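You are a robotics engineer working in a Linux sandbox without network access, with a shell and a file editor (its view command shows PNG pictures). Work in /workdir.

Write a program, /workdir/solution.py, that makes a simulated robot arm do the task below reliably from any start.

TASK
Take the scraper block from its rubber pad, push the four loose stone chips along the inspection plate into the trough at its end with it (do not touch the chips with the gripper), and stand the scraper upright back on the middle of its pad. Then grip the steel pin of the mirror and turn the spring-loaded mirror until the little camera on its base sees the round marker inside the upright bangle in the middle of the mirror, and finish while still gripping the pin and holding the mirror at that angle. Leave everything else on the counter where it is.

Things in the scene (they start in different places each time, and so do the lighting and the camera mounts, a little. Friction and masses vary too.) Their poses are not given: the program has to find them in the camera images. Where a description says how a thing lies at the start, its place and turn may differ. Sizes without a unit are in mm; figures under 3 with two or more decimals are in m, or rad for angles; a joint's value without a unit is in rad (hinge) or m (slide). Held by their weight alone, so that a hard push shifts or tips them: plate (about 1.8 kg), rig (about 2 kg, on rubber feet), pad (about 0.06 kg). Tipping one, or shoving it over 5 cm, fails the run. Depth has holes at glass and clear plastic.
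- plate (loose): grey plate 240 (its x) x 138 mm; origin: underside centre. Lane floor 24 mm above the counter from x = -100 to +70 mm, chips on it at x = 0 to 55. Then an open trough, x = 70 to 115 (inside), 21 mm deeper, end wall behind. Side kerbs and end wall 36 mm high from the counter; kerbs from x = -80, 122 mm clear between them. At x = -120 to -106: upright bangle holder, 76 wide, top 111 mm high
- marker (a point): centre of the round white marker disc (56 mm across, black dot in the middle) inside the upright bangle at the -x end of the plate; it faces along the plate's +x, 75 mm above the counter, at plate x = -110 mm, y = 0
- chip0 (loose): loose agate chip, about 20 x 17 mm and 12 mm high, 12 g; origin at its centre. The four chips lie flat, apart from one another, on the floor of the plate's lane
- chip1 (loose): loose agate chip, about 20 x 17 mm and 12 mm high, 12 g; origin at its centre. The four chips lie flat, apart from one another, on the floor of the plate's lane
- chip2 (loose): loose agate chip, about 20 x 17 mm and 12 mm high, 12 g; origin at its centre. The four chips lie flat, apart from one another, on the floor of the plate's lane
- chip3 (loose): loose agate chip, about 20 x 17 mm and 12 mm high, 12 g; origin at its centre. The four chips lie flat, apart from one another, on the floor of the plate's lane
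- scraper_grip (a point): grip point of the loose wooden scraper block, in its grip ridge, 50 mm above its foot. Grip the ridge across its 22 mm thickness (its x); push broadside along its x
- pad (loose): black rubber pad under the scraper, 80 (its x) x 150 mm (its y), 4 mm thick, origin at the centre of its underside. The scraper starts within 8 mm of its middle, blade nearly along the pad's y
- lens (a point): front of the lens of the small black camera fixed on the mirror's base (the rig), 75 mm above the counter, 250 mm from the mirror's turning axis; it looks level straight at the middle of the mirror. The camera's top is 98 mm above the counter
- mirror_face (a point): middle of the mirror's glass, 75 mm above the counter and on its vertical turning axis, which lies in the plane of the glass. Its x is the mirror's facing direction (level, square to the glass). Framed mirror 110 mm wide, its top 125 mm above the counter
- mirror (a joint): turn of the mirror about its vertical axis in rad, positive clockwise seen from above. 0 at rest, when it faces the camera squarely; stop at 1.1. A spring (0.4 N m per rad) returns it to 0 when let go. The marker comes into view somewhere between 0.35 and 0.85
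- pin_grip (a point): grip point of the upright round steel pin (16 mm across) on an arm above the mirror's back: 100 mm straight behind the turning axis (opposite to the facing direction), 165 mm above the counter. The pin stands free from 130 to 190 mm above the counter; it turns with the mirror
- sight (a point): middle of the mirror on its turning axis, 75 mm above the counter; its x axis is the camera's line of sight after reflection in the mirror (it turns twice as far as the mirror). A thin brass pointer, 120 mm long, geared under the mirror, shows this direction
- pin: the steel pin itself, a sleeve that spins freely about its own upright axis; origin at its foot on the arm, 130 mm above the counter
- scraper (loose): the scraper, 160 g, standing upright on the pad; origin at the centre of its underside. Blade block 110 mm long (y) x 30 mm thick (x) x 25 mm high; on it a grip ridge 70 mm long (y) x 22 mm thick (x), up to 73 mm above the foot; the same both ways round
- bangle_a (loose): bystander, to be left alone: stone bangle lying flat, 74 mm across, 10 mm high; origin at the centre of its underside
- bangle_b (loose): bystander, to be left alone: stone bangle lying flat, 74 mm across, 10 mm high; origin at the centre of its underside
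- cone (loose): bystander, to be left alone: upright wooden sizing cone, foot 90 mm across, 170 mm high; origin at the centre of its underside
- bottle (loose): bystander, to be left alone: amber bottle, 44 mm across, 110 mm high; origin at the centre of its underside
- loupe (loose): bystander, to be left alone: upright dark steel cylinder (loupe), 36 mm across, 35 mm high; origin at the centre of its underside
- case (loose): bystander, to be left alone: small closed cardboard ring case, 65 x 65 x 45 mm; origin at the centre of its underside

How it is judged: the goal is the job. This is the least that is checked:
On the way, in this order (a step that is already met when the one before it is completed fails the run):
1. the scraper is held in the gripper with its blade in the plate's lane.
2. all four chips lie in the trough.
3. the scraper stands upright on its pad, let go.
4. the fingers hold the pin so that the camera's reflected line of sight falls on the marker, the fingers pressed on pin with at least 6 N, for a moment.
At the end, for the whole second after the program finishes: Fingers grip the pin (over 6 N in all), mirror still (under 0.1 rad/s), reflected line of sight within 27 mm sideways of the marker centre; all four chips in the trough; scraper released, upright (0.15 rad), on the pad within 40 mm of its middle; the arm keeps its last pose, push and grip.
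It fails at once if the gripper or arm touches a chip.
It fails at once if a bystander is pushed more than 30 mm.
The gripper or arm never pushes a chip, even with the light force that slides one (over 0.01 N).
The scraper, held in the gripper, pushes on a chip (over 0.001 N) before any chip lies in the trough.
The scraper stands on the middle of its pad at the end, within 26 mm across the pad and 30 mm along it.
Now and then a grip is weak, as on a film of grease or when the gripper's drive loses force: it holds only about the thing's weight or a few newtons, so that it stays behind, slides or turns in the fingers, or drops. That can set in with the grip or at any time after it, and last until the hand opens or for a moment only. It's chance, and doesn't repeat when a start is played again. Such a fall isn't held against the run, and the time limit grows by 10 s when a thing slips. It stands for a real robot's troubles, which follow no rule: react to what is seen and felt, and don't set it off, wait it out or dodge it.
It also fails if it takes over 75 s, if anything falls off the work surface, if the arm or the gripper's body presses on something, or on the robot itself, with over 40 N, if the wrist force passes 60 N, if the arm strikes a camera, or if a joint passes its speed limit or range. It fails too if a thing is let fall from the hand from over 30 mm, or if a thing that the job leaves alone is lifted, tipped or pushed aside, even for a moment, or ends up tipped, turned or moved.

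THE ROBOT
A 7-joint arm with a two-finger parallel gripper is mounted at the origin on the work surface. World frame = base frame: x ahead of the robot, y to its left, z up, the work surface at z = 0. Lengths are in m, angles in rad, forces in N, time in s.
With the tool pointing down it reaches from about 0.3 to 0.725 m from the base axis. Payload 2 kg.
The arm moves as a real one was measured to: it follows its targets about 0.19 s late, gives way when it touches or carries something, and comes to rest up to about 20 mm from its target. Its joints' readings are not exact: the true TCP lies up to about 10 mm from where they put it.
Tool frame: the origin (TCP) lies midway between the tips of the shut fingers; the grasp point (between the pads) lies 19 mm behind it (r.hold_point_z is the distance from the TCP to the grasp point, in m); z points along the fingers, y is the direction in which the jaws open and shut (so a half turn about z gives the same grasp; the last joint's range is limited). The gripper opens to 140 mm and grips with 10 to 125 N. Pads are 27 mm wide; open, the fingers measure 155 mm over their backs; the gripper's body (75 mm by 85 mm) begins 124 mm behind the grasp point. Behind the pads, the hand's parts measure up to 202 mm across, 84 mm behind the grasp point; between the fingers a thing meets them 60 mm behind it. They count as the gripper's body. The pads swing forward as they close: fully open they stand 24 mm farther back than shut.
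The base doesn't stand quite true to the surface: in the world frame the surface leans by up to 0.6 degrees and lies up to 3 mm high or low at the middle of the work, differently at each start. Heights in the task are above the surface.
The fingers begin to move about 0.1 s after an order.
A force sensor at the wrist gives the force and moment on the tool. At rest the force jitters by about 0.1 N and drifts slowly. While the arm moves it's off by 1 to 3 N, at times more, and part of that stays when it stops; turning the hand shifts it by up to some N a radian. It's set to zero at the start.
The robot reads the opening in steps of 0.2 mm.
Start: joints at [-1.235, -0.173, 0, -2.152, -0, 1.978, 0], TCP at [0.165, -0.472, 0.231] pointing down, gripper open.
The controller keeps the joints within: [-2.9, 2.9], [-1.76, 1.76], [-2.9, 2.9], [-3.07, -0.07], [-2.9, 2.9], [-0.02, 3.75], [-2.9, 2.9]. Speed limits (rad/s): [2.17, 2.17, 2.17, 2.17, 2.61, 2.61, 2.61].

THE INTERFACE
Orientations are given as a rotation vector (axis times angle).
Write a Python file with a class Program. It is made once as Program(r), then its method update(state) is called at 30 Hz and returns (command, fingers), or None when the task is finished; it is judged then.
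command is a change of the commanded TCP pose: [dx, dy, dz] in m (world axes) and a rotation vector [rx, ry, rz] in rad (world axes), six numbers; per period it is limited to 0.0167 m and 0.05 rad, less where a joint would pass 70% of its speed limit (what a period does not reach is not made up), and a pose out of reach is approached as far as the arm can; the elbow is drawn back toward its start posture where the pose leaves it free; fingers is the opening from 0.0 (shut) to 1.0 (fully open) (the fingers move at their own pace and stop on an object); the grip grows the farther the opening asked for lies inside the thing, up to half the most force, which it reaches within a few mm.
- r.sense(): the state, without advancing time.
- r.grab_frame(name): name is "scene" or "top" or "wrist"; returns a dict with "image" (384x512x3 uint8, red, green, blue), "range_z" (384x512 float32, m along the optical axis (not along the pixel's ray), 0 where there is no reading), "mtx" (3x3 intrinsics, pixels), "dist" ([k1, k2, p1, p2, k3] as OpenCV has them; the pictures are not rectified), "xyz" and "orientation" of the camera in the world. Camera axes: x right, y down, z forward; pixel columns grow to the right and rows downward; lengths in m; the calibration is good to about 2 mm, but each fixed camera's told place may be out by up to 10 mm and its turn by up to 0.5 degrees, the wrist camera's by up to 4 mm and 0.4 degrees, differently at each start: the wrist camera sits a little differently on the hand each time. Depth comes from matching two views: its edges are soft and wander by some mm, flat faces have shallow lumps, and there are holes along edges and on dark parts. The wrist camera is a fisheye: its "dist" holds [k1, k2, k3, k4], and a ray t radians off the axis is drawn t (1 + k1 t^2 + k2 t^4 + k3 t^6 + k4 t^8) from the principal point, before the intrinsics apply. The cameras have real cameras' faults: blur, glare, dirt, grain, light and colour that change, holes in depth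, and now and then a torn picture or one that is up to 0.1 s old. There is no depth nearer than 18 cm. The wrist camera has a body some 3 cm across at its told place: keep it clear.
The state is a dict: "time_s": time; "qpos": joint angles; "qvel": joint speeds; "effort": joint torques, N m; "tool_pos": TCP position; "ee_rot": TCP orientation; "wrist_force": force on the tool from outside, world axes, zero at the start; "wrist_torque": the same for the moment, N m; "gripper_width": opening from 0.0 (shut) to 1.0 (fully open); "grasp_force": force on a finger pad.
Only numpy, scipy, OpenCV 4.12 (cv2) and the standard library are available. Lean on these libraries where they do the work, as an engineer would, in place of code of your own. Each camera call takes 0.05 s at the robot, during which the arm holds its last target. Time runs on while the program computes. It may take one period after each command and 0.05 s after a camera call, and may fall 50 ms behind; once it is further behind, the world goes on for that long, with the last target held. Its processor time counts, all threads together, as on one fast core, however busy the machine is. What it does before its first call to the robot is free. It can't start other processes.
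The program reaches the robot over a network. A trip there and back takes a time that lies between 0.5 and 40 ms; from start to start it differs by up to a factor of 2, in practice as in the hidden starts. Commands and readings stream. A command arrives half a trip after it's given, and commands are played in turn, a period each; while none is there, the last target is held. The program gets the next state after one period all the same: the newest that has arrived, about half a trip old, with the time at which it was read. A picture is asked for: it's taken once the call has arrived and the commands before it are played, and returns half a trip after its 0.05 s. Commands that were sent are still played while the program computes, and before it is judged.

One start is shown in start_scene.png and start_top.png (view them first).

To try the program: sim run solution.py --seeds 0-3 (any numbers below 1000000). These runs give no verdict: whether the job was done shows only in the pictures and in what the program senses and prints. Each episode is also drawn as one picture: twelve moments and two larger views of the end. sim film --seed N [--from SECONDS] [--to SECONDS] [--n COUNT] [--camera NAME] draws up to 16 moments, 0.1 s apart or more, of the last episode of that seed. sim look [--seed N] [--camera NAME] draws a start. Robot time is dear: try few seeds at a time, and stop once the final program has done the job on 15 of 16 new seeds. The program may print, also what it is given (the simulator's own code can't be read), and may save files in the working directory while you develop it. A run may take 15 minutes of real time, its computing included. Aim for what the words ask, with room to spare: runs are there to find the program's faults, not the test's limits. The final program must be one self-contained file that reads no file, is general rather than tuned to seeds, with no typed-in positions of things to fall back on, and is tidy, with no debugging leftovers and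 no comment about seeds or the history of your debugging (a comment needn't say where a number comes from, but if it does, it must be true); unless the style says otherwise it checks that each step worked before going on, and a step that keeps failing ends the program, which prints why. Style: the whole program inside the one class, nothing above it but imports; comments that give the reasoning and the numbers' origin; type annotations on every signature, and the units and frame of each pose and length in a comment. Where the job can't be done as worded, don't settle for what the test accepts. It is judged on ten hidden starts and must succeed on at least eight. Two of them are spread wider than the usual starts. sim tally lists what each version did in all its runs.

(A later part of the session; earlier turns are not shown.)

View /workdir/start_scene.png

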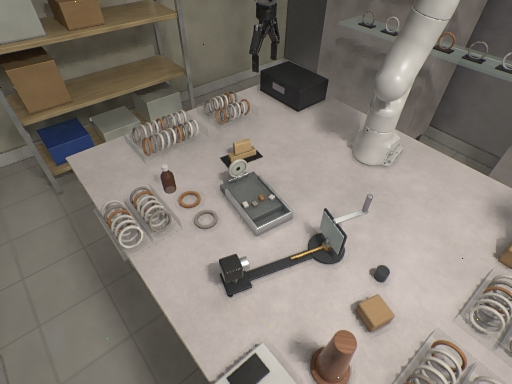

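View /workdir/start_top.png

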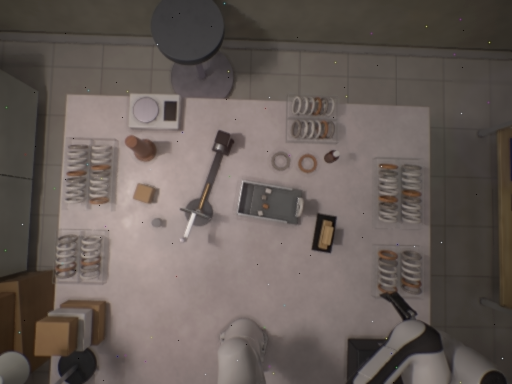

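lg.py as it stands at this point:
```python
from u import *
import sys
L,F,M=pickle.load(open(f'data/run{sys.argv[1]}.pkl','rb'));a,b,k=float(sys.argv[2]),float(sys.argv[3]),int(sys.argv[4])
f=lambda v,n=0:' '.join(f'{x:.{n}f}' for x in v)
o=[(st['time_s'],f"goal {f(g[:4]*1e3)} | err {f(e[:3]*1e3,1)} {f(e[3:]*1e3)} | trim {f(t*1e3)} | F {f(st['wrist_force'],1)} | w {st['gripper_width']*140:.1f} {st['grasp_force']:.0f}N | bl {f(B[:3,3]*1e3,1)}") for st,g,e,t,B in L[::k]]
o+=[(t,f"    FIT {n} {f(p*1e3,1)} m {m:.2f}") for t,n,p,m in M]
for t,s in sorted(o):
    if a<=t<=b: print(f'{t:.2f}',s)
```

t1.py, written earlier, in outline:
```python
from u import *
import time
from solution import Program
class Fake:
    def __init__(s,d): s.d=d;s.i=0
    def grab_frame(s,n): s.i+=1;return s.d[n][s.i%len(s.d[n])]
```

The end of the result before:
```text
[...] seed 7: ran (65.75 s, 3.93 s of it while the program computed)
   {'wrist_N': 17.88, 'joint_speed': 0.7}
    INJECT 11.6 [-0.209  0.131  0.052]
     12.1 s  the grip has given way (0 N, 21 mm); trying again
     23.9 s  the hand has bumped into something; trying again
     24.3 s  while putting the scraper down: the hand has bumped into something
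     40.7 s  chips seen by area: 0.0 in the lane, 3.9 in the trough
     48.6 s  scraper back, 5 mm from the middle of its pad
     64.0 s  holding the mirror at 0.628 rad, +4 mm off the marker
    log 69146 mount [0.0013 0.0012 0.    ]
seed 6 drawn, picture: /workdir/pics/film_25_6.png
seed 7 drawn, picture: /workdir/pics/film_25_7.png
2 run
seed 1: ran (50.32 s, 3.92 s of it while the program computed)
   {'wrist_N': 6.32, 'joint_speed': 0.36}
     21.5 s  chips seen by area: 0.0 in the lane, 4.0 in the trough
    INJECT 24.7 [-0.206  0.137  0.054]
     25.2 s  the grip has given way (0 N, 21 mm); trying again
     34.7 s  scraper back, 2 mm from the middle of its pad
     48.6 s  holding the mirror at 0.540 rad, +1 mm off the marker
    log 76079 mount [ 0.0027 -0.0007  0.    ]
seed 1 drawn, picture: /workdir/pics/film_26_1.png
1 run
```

```bash
cd /workdir; python3 lg.py 6 9.5 10.6 2 | grep -v FIT;echo; python3 lg.py 7 13 36 10 | grep -v FIT | cut -d'|' -f1-5; python3 - <<'E'
from t1 import *
L,F,M=pickle.load(open('data/run7.pkl','rb'))
for l in L[::10]:
    if 13<l[0]['time_s']<27: print(round(l[0]['time_s'],1),l[0]['qpos'].round(2),l[0]['qvel'].round(1))
L,F,M=pickle.load(open('data/run6.pkl','rb'));S=F[-1][3];print(np.linalg.inv(S['plate'])@S['scraper'])
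E
sim film --seed 7 --from 14 --to 27 --n 16 --camera scene
```

View /workdir/pics/part_2_7.png

```text
9.53 goal 559 -344 42 417 | err 0.1 0.3 4.4 1 1 2 | trim 1 1 5 -5 -5 3 | F -1.5 -0.8 2.4 | w 20.1 62N | bl -222.6 -75.8 3.7
9.60 goal 559 -344 48 417 | err -0.1 -0.2 10.5 -3 4 0 | trim 1 1 5 -5 -5 4 | F -1.2 -1.1 -0.9 | w 21.5 17N | bl -222.0 -76.0 3.7
9.67 goal 559 -344 56 417 | err -0.1 -0.4 18.1 -7 7 -1 | trim 1 1 5 -5 -5 4 | F -0.7 -1.2 -1.7 | w 21.5 14N | bl -221.7 -76.2 3.9
9.73 goal 560 -344 65 416 | err 0.2 -0.2 25.8 -9 9 -1 | trim 1 1 5 -6 -5 4 | F -1.7 -0.9 -2.4 | w 21.5 14N | bl -221.8 -75.9 5.0
9.80 goal 560 -344 74 416 | err 0.4 -0.4 31.9 -10 9 -2 | trim 1 1 5 -6 -4 4 | F -1.1 -1.1 -1.9 | w 21.5 13N | bl -221.7 -75.7 8.2
9.87 goal 560 -344 83 416 | err 0.1 -0.8 34.6 -9 8 -3 | trim 1 1 5 -6 -4 3 | F -1.6 -0.5 -2.6 | w 21.5 11N | bl -221.4 -75.9 14.2
9.93 goal 560 -344 91 415 | err -0.7 -1.1 33.5 -8 8 -5 | trim 1 1 5 -7 -4 3 | F -1.8 -0.3 -1.0 | w 21.5 9N | bl -221.1 -76.7 22.8
10.00 goal 560 -344 91 415 | err -1.5 -1.5 23.4 -6 7 -6 | trim 1 1 5 -7 -4 3 | F -1.3 -0.2 -1.6 | w 21.2 12N | bl -220.8 -77.5 33.0
10.07 goal 560 -344 91 415 | err -1.6 -1.5 13.4 -4 6 -5 | trim 1 1 5 -7 -4 3 | F -1.5 -0.0 1.1 | w 10.7 0N | bl -220.8 -77.6 43.0
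10.13 goal 560 -344 91 415 | err -1.4 -1.2 4.6 -1 6 -5 | trim 1 1 5 -7 -4 2 | F -0.7 -0.3 2.0 | w 0.2 0N | bl -221.2 -77.4 51.7
10.20 goal 560 -344 91 415 | err -1.0 -0.7 -1.0 1 7 -5 | trim 1 1 4 -7 -3 2 | F -1.1 -0.8 1.5 | w 0.0 0N | bl -221.8 -77.0 57.3
10.27 goal 560 -344 91 415 | err -0.6 -0.5 -3.0 2 7 -4 | trim 1 1 4 -7 -3 2 | F -1.2 -0.4 1.0 | w 0.0 0N | bl -222.1 -76.6 59.3
10.33 goal 560 -344 91 415 | err -0.1 -0.5 -2.6 2 6 -4 | trim 1 1 4 -7 -3 2 | F -1.4 -0.7 -0.3 | w 0.0 0N | bl -222.1 -76.1 58.9
10.40 goal 560 -344 91 415 | err 0.3 -0.6 -2.1 2 4 -4 | trim 1 0 4 -7 -2 1 | F -1.6 -0.6 -0.3 | w 7.9 0N | bl -222.0 -75.7 58.4
10.47 goal 560 -344 91 415 | err 0.3 -0.7 -2.0 2 4 -4 | trim 1 0 3 -7 -2 1 | F -1.5 -0.5 0.1 | w 24.5 0N | bl -222.0 -75.6 58.4
10.53 goal 560 -344 91 415 | err 0.3 -0.6 -2.1 2 3 -5 | trim 1 0 3 -7 -2 1 | F -1.2 -0.4 0.2 | w 41.1 0N | bl -222.1 -75.6 58.4
10.60 goal 560 -344 92 416 | err 0.4 -0.4 -0.7 3 3 -4 | trim 1 0 3 -6 -2 1 | F -1.3 -0.6 0.2 | w 47.9 0N | bl -222.2 -75.5 58.4

13.12 goal 353 -120 127 -123 | err 0.6 -2.6 31.5 -13 0 0 | trim 1 -3 4 -9 -5 -5 | F -1.2 0.2 -0.4 | w 47.9 0N 
13.45 goal 373 -124 150 -122 | err 18.6 -1.2 12.5 5 3 -4 | trim 1 -3 3 -10 -4 -6 | F -0.8 0.2 0.8 | w 47.9 0N 
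13.78 goal 385 -126 150 -122 | err 8.5 4.6 -1.0 16 9 4 | trim 1 -1 2 -6 -2 -5 | F -0.3 0.1 0.2 | w 47.9 0N 
14.40 goal 385 -126 150 -153 | err -1.7 2.4 3.0 -1 -19 -28 | trim 1 -0 2 -5 -1 -4 | F -0.2 0.2 -0.2 | w 53.9 0N 
14.73 goal 383 -126 149 -333 | err -1.8 5.3 -0.6 -13 -80 -138 | trim 1 1 3 -4 -2 -2 | F -0.5 0.1 -0.1 | w 94.0 0N 
15.07 goal 379 -125 148 -642 | err -4.7 4.2 -0.3 -60 -121 -240 | trim 1 2 3 -4 -5 -0 | F 0.3 -0.9 0.4 | w 94.0 0N 
15.40 goal 374 -123 147 -1019 | err -4.8 -0.4 0.0 -108 -119 -302 | trim 0 2 3 -4 -8 0 | F -0.4 0.4 0.2 | w 94.0 0N 
15.73 goal 369 -122 146 -1391 | err -2.7 -0.2 -1.3 -123 -65 -299 | trim 1 1 3 -1 -11 1 | F 0.6 0.1 -0.9 | w 94.0 0N 
16.07 goal 365 -121 145 -1688 | err -0.2 2.8 -2.6 -104 -10 -233 | trim 2 2 3 4 -12 3 | F -0.7 0.4 0.3 | w 94.0 0N 
16.40 goal 363 -121 144 -1851 | err 0.2 3.0 0.1 -59 7 -125 | trim 3 3 3 7 -14 6 | F 0.2 -0.4 -0.1 | w 94.0 0N 
16.73 goal 364 -117 136 -1872 | err -1.1 7.4 -10.1 -4 8 -16 | trim 3 4 3 8 -14 8 | F 0.7 -0.3 -0.3 | w 94.0 0N 
17.07 goal 370 -98 90 -1872 | err 5.9 12.0 -33.0 -21 6 7 | trim 2 3 3 5 -11 9 | F -0.1 -0.1 -0.1 | w 94.0 0N 
17.40 goal 375 -81 51 -1872 | err 4.4 11.5 -29.3 -1 4 1 | trim 2 3 3 1 -10 10 | F -0.6 -0.2 -0.2 | w 94.0 0N 
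17.73 goal 375 -80 49 -1872 | err -0.2 2.8 -5.2 3 1 0 | trim 2 3 4 1 -9 10 | F 0.3 -0.3 -0.9 | w 94.0 0N 
18.07 goal 375 -81 48 -1872 | err -1.1 -0.5 -3.6 1 3 -0 | trim 2 3 3 2 -8 10 | F 0.0 0.1 -0.2 | w 94.0 0N 
18.40 goal 367 -106 26 -1872 | err -8.2 -21.9 -20.1 -1 3 -4 | trim 1 3 2 2 -7 9 | F 0.3 0.8 0.5 | w 94.0 0N 
18.73 goal 363 -121 14 -1872 | err -3.1 -6.9 -9.2 1 1 1 | trim 1 3 2 2 -7 9 | F -0.1 -0.6 -0.6 | w 94.0 0N 
19.07 goal 363 -121 14 -1872 | err -0.5 -0.0 -2.7 3 -0 -1 | trim 1 4 1 3 -7 9 | F 0.2 -0.3 -0.5 | w 94.0 0N 
19.40 goal 363 -121 14 -1872 | err -0.7 -0.1 -2.0 2 0 -1 | trim 1 4 1 4 -7 9 | F 0.1 -0.4 -0.6 | w 94.0 0N 
19.73 goal 363 -121 14 -1872 | err -0.8 -0.0 -1.5 1 0 -2 | trim 1 4 0 4 -7 8 | F 0.2 -0.1 -0.6 | w 94.0 0N 
20.07 goal 363 -121 15 -1872 | err -1.2 0.4 -0.4 2 1 -2 | trim 0 4 -0 5 -7 7 | F 0.3 0.8 4.9 | w 66.8 63N 
20.40 goal 363 -121 50 -1872 | err -0.3 -0.7 28.4 5 1 -8 | trim 0 4 -0 5 -6 6 | F -0.2 0.6 -3.6 | w 66.8 63N 
20.73 goal 363 -121 71 -1872 | err -5.3 -1.7 10.8 124 -24 -8 | trim -0 3 -1 7 -5 4 | F -0.2 0.3 -2.4 | w 66.8 63N 
21.07 goal 363 -121 71 -1872 | err -4.9 0.9 -5.9 257 -64 4 | trim -1 3 -3 9 -1 4 | F 1.1 0.3 -2.6 | w 66.8 63N 
21.40 goal 362 -121 70 -1873 | err 2.3 -3.1 1.2 296 -107 6 | trim -2 3 -4 6 -0 5 | F 0.6 0.6 -1.9 | w 66.8 63N 
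21.73 goal 362 -121 70 -1873 | err 5.6 -0.2 1.9 298 -98 4 | trim -1 3 -3 0 -1 6 | F -0.1 -1.8 -2.1 | w 66.8 64N 
22.07 goal 362 -122 70 -1873 | err 4.5 -0.2 0.0 209 -71 1 | trim 2 2 -3 -4 -4 5 | F 0.1 -2.0 -1.0 | w 66.8 64N 
22.40 goal 362 -122 70 -1873 | err 3.2 0.4 6.2 62 -27 -2 | trim 3 2 -2 -5 -6 5 | F 0.5 -1.1 -2.4 | w 66.8 64N 
22.73 goal 362 -122 70 -1873 | err 3.0 1.2 6.7 12 -12 -5 | trim 4 2 0 -4 -9 4 | F -1.3 -0.4 -2.3 | w 66.8 64N 
23.07 goal 362 -122 70 -1873 | err 2.9 0.6 5.3 8 -10 -6 | trim 5 3 2 -2 -12 2 | F -1.7 -0.4 -2.4 | w 66.8 64N 
23.40 goal 362 -122 70 -1873 | err -0.8 2.0 1.5 8 -1 1 | trim 5 3 3 -0 -14 2 | F -0.3 -0.7 -2.2 | w 66.8 64N 
23.73 goal 362 -122 49 -1873 | err -1.3 0.6 -17.1 7 0 -2 | trim 5 3 3 2 -14 2 | F -2.3 -3.4 3.3 | w 66.8 64N 
24.15 goal 368 -119 68 -1854 | err -0.4 -0.2 -2.8 -6 28 1 | trim -1 -0 -2 -1 3 -1 | F -2.8 -1.1 7.4 | w 66.8 64N 
24.48 goal 369 -118 71 -1839 | err 0.4 -1.3 -1.3 8 -18 -4 | trim -0 -0 -1 0 0 -1 | F 0.5 -0.5 0.7 | w 72.8 0N 
24.82 goal 364 -131 85 -1839 | err -1.1 -10.2 14.7 3 -11 1 | trim 0 0 -0 1 -2 -1 | F -0.3 -0.3 -0.3 | w 94.0 0N 
25.15 goal 356 -160 116 -1797 | err -4.9 -19.1 24.7 -15 -1 40 | trim 1 0 0 2 -5 -2 | F -0.5 -0.3 -0.4 | w 94.0 0N 
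25.48 goal 360 -159 125 -1588 | err 5.2 2.4 6.5 -77 11 170 | trim 1 1 -0 3 -6 -1 | F -0.0 -1.4 0.3 | w 94.0 0N 
25.82 goal 370 -150 132 -1252 | err 8.1 5.8 7.2 -125 -20 267 | trim 2 1 0 6 -7 -3 | F -0.1 -0.6 -0.7 | w 94.0 0N 
26.15 goal 382 -140 139 -870 | err 6.5 6.7 7.1 -128 -72 302 | trim 1 1 0 8 -9 -5 | F 0.8 -1.1 0.3 | w 94.0 0N 
26.48 goal 392 -131 145 -537 | err 3.6 4.7 6.0 -89 -97 265 | trim 0 1 1 10 -9 -7 | F 0.9 0.5 -0.3 | w 94.0 0N 
26.82 goal 398 -126 149 -333 | err 2.9 2.4 3.4 -40 -70 164 | trim -1 -0 1 10 -9 -9 | F -1.0 1.1 0.3 | w 94.0 0N 
27.15 goal 399 -125 150 -295 | err 3.0 -0.1 0.4 -12 -12 38 | trim -1 -0 1 10 -8 -9 | F -0.5 -0.3 0.2 | w 94.0 0N 
27.77 goal 379 -122 130 -278 | err -19.7 4.4 -15.2 -39 -140 25 | trim -1 -1 1 7 -7 -8 | F 0.7 -0.1 0.9 | w 47.9 0N 
28.10 goal 354 -118 103 -256 | err -21.5 3.7 -16.8 -44 -161 26 | trim -2 -0 1 4 -9 -6 | F -1.9 -0.6 -0.1 | w 47.9 0N 
28.43 goal 353 -118 102 -255 | err -8.5 -12.9 -10.8 -45 -37 5 | trim -3 -4 1 -9 -14 -6 | F -1.3 0.7 0.3 | w 47.9 0N 
28.77 goal 353 -118 102 -255 | err -1.9 -3.9 -8.0 -23 -26 9 | trim -2 -5 -1 -15 -24 -3 | F -0.7 -0.3 0.0 | w 47.9 0N 
29.10 goal 353 -118 102 -255 | err -0.5 -0.8 -6.5 -14 -22 8 | trim -3 -6 -3 -19 -32 -1 | F -0.5 -0.1 0.6 | w 47.9 0N 
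29.43 goal 353 -118 102 -255 | err -1.0 -3.0 -4.3 -13 -21 4 | trim -3 -7 -4 -23 -38 -0 | F -0.3 0.4 0.1 | w 47.9 0N 
29.77 goal 364 -120 73 -255 | err 10.8 -5.8 -27.2 -10 -26 2 | trim -3 -7 -5 -26 -44 1 | F -1.0 0.3 0.2 | w 47.9 0N 
30.10 goal 372 -121 51 -255 | err 11.3 -0.8 -19.7 3 -23 3 | trim -2 -8 -7 -26 -49 1 | F -1.5 1.6 -1.2 | w 47.9 0N 
30.43 goal 372 -121 51 -255 | err 2.8 -0.8 -0.3 -19 -28 5 | trim -2 -7 -8 -28 -50 3 | F -0.6 0.6 -0.3 | w 47.9 0N 
30.77 goal 372 -121 51 -255 | err 1.4 -1.4 -0.2 -13 -24 3 | trim -1 -8 -8 -32 -50 4 | F -1.0 0.2 -0.1 | w 47.9 0N 
31.10 goal 372 -121 51 -255 | err 1.3 -1.9 -0.0 -13 -23 2 | trim -1 -8 -8 -36 -50 5 | F -0.6 0.2 -0.2 | w 47.9 0N 
31.43 goal 372 -121 51 -255 | err 1.2 -1.8 -0.1 -13 -23 2 | trim -0 -9 -8 -40 -50 5 | F -0.8 0.2 -0.1 | w 47.9 0N 
31.77 goal 373 -121 51 -255 | err 1.0 -1.4 -0.3 1 -15 1 | trim -0 -9 -8 -43 -50 6 | F -1.7 0.3 0.6 | w 20.3 61N 
32.18 goal 381 -122 77 -255 | err 10.7 -2.2 22.9 43 209 -16 | trim 0 -9 -7 -44 -50 5 | F -2.8 0.2 -3.3 | w 20.3 61N 
32.52 goal 384 -122 86 -254 | err 5.0 5.8 0.0 43 36 1 | trim 2 -9 -8 -39 -50 3 | F 0.2 0.7 -0.8 | w 20.3 61N 
32.93 goal 419 -121 86 -208 | err 32.7 9.0 1.3 24 -16 46 | trim 1 -8 -8 -39 -50 4 | F -1.4 -0.1 -2.1 | w 20.3 61N 
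33.27 goal 475 -121 86 -134 | err 50.5 8.7 -2.4 47 -26 56 | trim 3 -7 -9 -30 -50 5 | F -1.2 -0.7 -2.7 | w 20.3 61N 
33.60 goal 491 -120 86 -112 | err 8.6 3.7 -1.9 19 -3 18 | trim 3 -5 -9 -22 -50 5 | F 0.1 -0.2 -1.5 | w 20.3 61N 
34.10 goal 496 -118 80 -108 | err 2.2 -1.7 -2.0 -10 -25 9 | trim 2 -6 -9 -23 -50 6 | F -1.4 0.2 -1.7 | w 20.3 61N 
34.43 goal 496 -118 80 -108 | err 0.3 -3.4 1.8 -2 -20 2 | trim 1 -7 -8 -24 -50 7 | F -0.5 0.6 -2.4 | w 20.3 61N 
34.77 goal 496 -118 80 -108 | err 0.1 -1.0 1.0 1 -18 4 | trim 1 -7 -8 -24 -50 8 | F -0.5 0.3 -1.7 | w 20.3 61N 
35.10 goal 496 -118 61 -108 | err -0.5 -0.7 -14.3 1 -17 3 | trim 1 -7 -7 -24 -50 9 | F -0.4 -0.0 -0.8 | w 20.3 61N 
35.43 goal 496 -118 61 -108 | err 0.9 -1.3 2.2 -3 -22 4 | trim 1 -8 -7 -24 -50 9 | F -0.6 -0.2 -2.7 | w 20.3 61N 
35.77 goal 496 -118 61 -108 | err -0.4 -0.2 1.4 2 -18 2 | trim 1 -8 -6 -24 -50 10 | F -0.6 0.4 -2.0 | w 20.3 61N 
13.1 [-0.47 -0.41  0.16 -2.75  0.09  2.34 -0.26] [ 0.1 -0.2 -0.1  0.1 -0.  -0.3 -0. ]
13.4 [-0.47 -0.49  0.15 -2.69  0.07  2.22 -0.26] [-0.  -0.1 -0.   0.2 -0.  -0.3  0.1]
13.8 [-0.47 -0.44  0.14 -2.61  0.05  2.2  -0.24] [ 0.   0.3 -0.   0.2  0.   0.   0.1]
14.4 [-0.44 -0.39  0.13 -2.58  0.05  2.2  -0.23] [ 0.1 -0.  -0.1 -0.  -0.   0.   0. ]
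14.7 [-0.44 -0.43  0.12 -2.62  0.05  2.23 -0.17] [ 0.  -0.2  0.  -0.2 -0.   0.3  0.4]
15.1 [-0.44 -0.54  0.13 -2.74  0.06  2.34  0.04] [-0.  -0.4  0.2 -0.5  0.   0.5  0.9]
15.4 [-0.49 -0.71  0.32 -2.9   0.07  2.48  0.44] [-0.3 -0.5  0.9 -0.4  0.   0.3  1.5]
15.7 [-0.6  -0.84  0.7  -2.96  0.08  2.51  1.  ] [-0.5 -0.3  1.2  0.1  0.  -0.1  1.6]
16.1 [-0.83 -0.87  1.1  -2.82  0.08  2.36  1.48] [-0.8  0.1  1.1  0.7 -0.1 -0.6  1.2]
16.4 [-1.09 -0.83  1.36 -2.62  0.02  2.16  1.79] [-0.7  0.2  0.6  0.6 -0.2 -0.5  0.7]
16.7 [-1.25 -0.79  1.49 -2.5  -0.03  2.05  1.94] [-0.2  0.1  0.1  0.1 -0.1 -0.1  0.2]
17.1 [-1.3  -0.74  1.57 -2.47 -0.03  2.05  2.01] [-0.3  0.1  0.4  0.1 -0.   0.   0.3]
17.4 [-1.42 -0.73  1.76 -2.44 -0.03  2.09  2.11] [-0.4 -0.   0.6  0.1  0.   0.1  0.3]
17.7 [-1.5  -0.76  1.87 -2.41 -0.01  2.11  2.14] [-0.1 -0.1  0.1  0.   0.  -0.   0. ]
18.1 [-1.51 -0.76  1.88 -2.4  -0.    2.12  2.14] [-0. -0.  0. -0.  0. -0. -0.]
18.4 [-1.52 -0.76  1.89 -2.41 -0.    2.14  2.14] [-0.1 -0.   0.1 -0.1 -0.   0.2 -0. ]
18.7 [-1.59 -0.78  1.93 -2.47 -0.    2.24  2.14] [-0.2 -0.1  0.1 -0.1  0.   0.2 -0. ]
19.1 [-1.6  -0.79  1.95 -2.48  0.    2.26  2.14] [ 0.  0.  0.  0.  0.  0. -0.]
19.4 [-1.6  -0.79  1.95 -2.48  0.    2.27  2.14] [-0.  0.  0. -0.  0.  0. -0.]
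19.7 [-1.61 -0.79  1.95 -2.48  0.    2.27  2.14] [ 0.  0.  0. -0.  0.  0.  0.]
20.1 [-1.61 -0.79  1.95 -2.48  0.    2.27  2.14] [-0. -0. -0.  0.  0.  0.  0.]
20.4 [-1.58 -0.79  1.93 -2.49  0.    2.26  2.13] [ 0.3  0.  -0.3 -0.  -0.  -0.1 -0.1]
20.7 [-1.46 -0.74  1.77 -2.51 -0.02  2.21  2.09] [ 0.4  0.3 -0.6 -0.2 -0.1  0.  -0.2]
21.1 [-1.3  -0.6   1.48 -2.6  -0.03  2.28  1.98] [ 0.7  0.5 -1.2 -0.4  0.   0.4 -0.5]
21.4 [-1.05 -0.47  0.99 -2.72  0.14  2.39  1.65] [ 0.6  0.3 -1.5 -0.2  0.8  0.2 -1.4]
21.7 [-0.91 -0.37  0.54 -2.74  0.43  2.37  1.15] [ 0.2  0.4 -1.2  0.1  0.6 -0.5 -1.3]
22.1 [-0.9  -0.18  0.24 -2.63  0.61  2.18  0.78] [-0.1  0.7 -0.6  0.4  0.3 -0.6 -0.8]
22.4 [-0.93  0.02  0.12 -2.51  0.69  2.03  0.59] [-0.1  0.4 -0.2  0.3  0.1 -0.3 -0.2]
22.7 [-0.94  0.07  0.1  -2.48  0.7   1.99  0.55] [-0. -0. -0.  0.  0. -0. -0.]
23.1 [-0.94  0.07  0.1  -2.48  0.7   1.98  0.55] [ 0. -0. -0.  0.  0. -0. -0.]
23.4 [-0.94  0.06  0.1  -2.47  0.71  1.98  0.55] [ 0. -0. -0.  0. -0. -0. -0.]
23.7 [-0.94  0.07  0.1  -2.47  0.71  1.98  0.54] [ 0.1  0.1 -0.   0.   0.1  0.  -0.1]
24.1 [-0.93  0.08  0.09 -2.47  0.73  1.98  0.52] [ 0.   0.   0.   0.  -0.   0.   0.1]
24.5 [-0.91  0.07  0.09 -2.46  0.71  1.98  0.57] [ 0.  0. -0. -0.  0.  0. -0.]
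24.8 [-0.91  0.08  0.07 -2.46  0.71  1.98  0.55] [-0.  -0.  -0.   0.  -0.  -0.1  0. ]
25.1 [-0.92  0.06  0.04 -2.42  0.67  1.91  0.56] [-0.1 -0.1 -0.1  0.2 -0.2 -0.3  0. ]
25.5 [-0.92  0.04  0.04 -2.33  0.58  1.83  0.58] [ 0.1 -0.   0.1  0.3 -0.3 -0.1  0. ]
25.8 [-0.85  0.04  0.1  -2.26  0.43  1.82  0.56] [ 0.3 -0.   0.2  0.2 -0.5 -0.  -0.1]
26.1 [-0.75 -0.    0.17 -2.23  0.26  1.85  0.48] [ 0.3 -0.2  0.2 -0.  -0.5  0.2 -0.4]
26.5 [-0.64 -0.11  0.22 -2.3   0.13  1.95  0.32] [ 0.3 -0.4  0.1 -0.4 -0.3  0.4 -0.6]
26.8 [-0.56 -0.25  0.23 -2.43  0.08  2.09  0.11] [ 0.2 -0.4 -0.  -0.4 -0.1  0.4 -0.6]
[[-0.0677 -0.0763 -0.9948 -0.0959]
 [-0.9977 -0.0006  0.068   0.1248]
 [-0.0058  0.9971 -0.0761  0.0164]
 [ 0.      0.      0.      1.    ]]
picture: /workdir/pics/part_2_7.png
```

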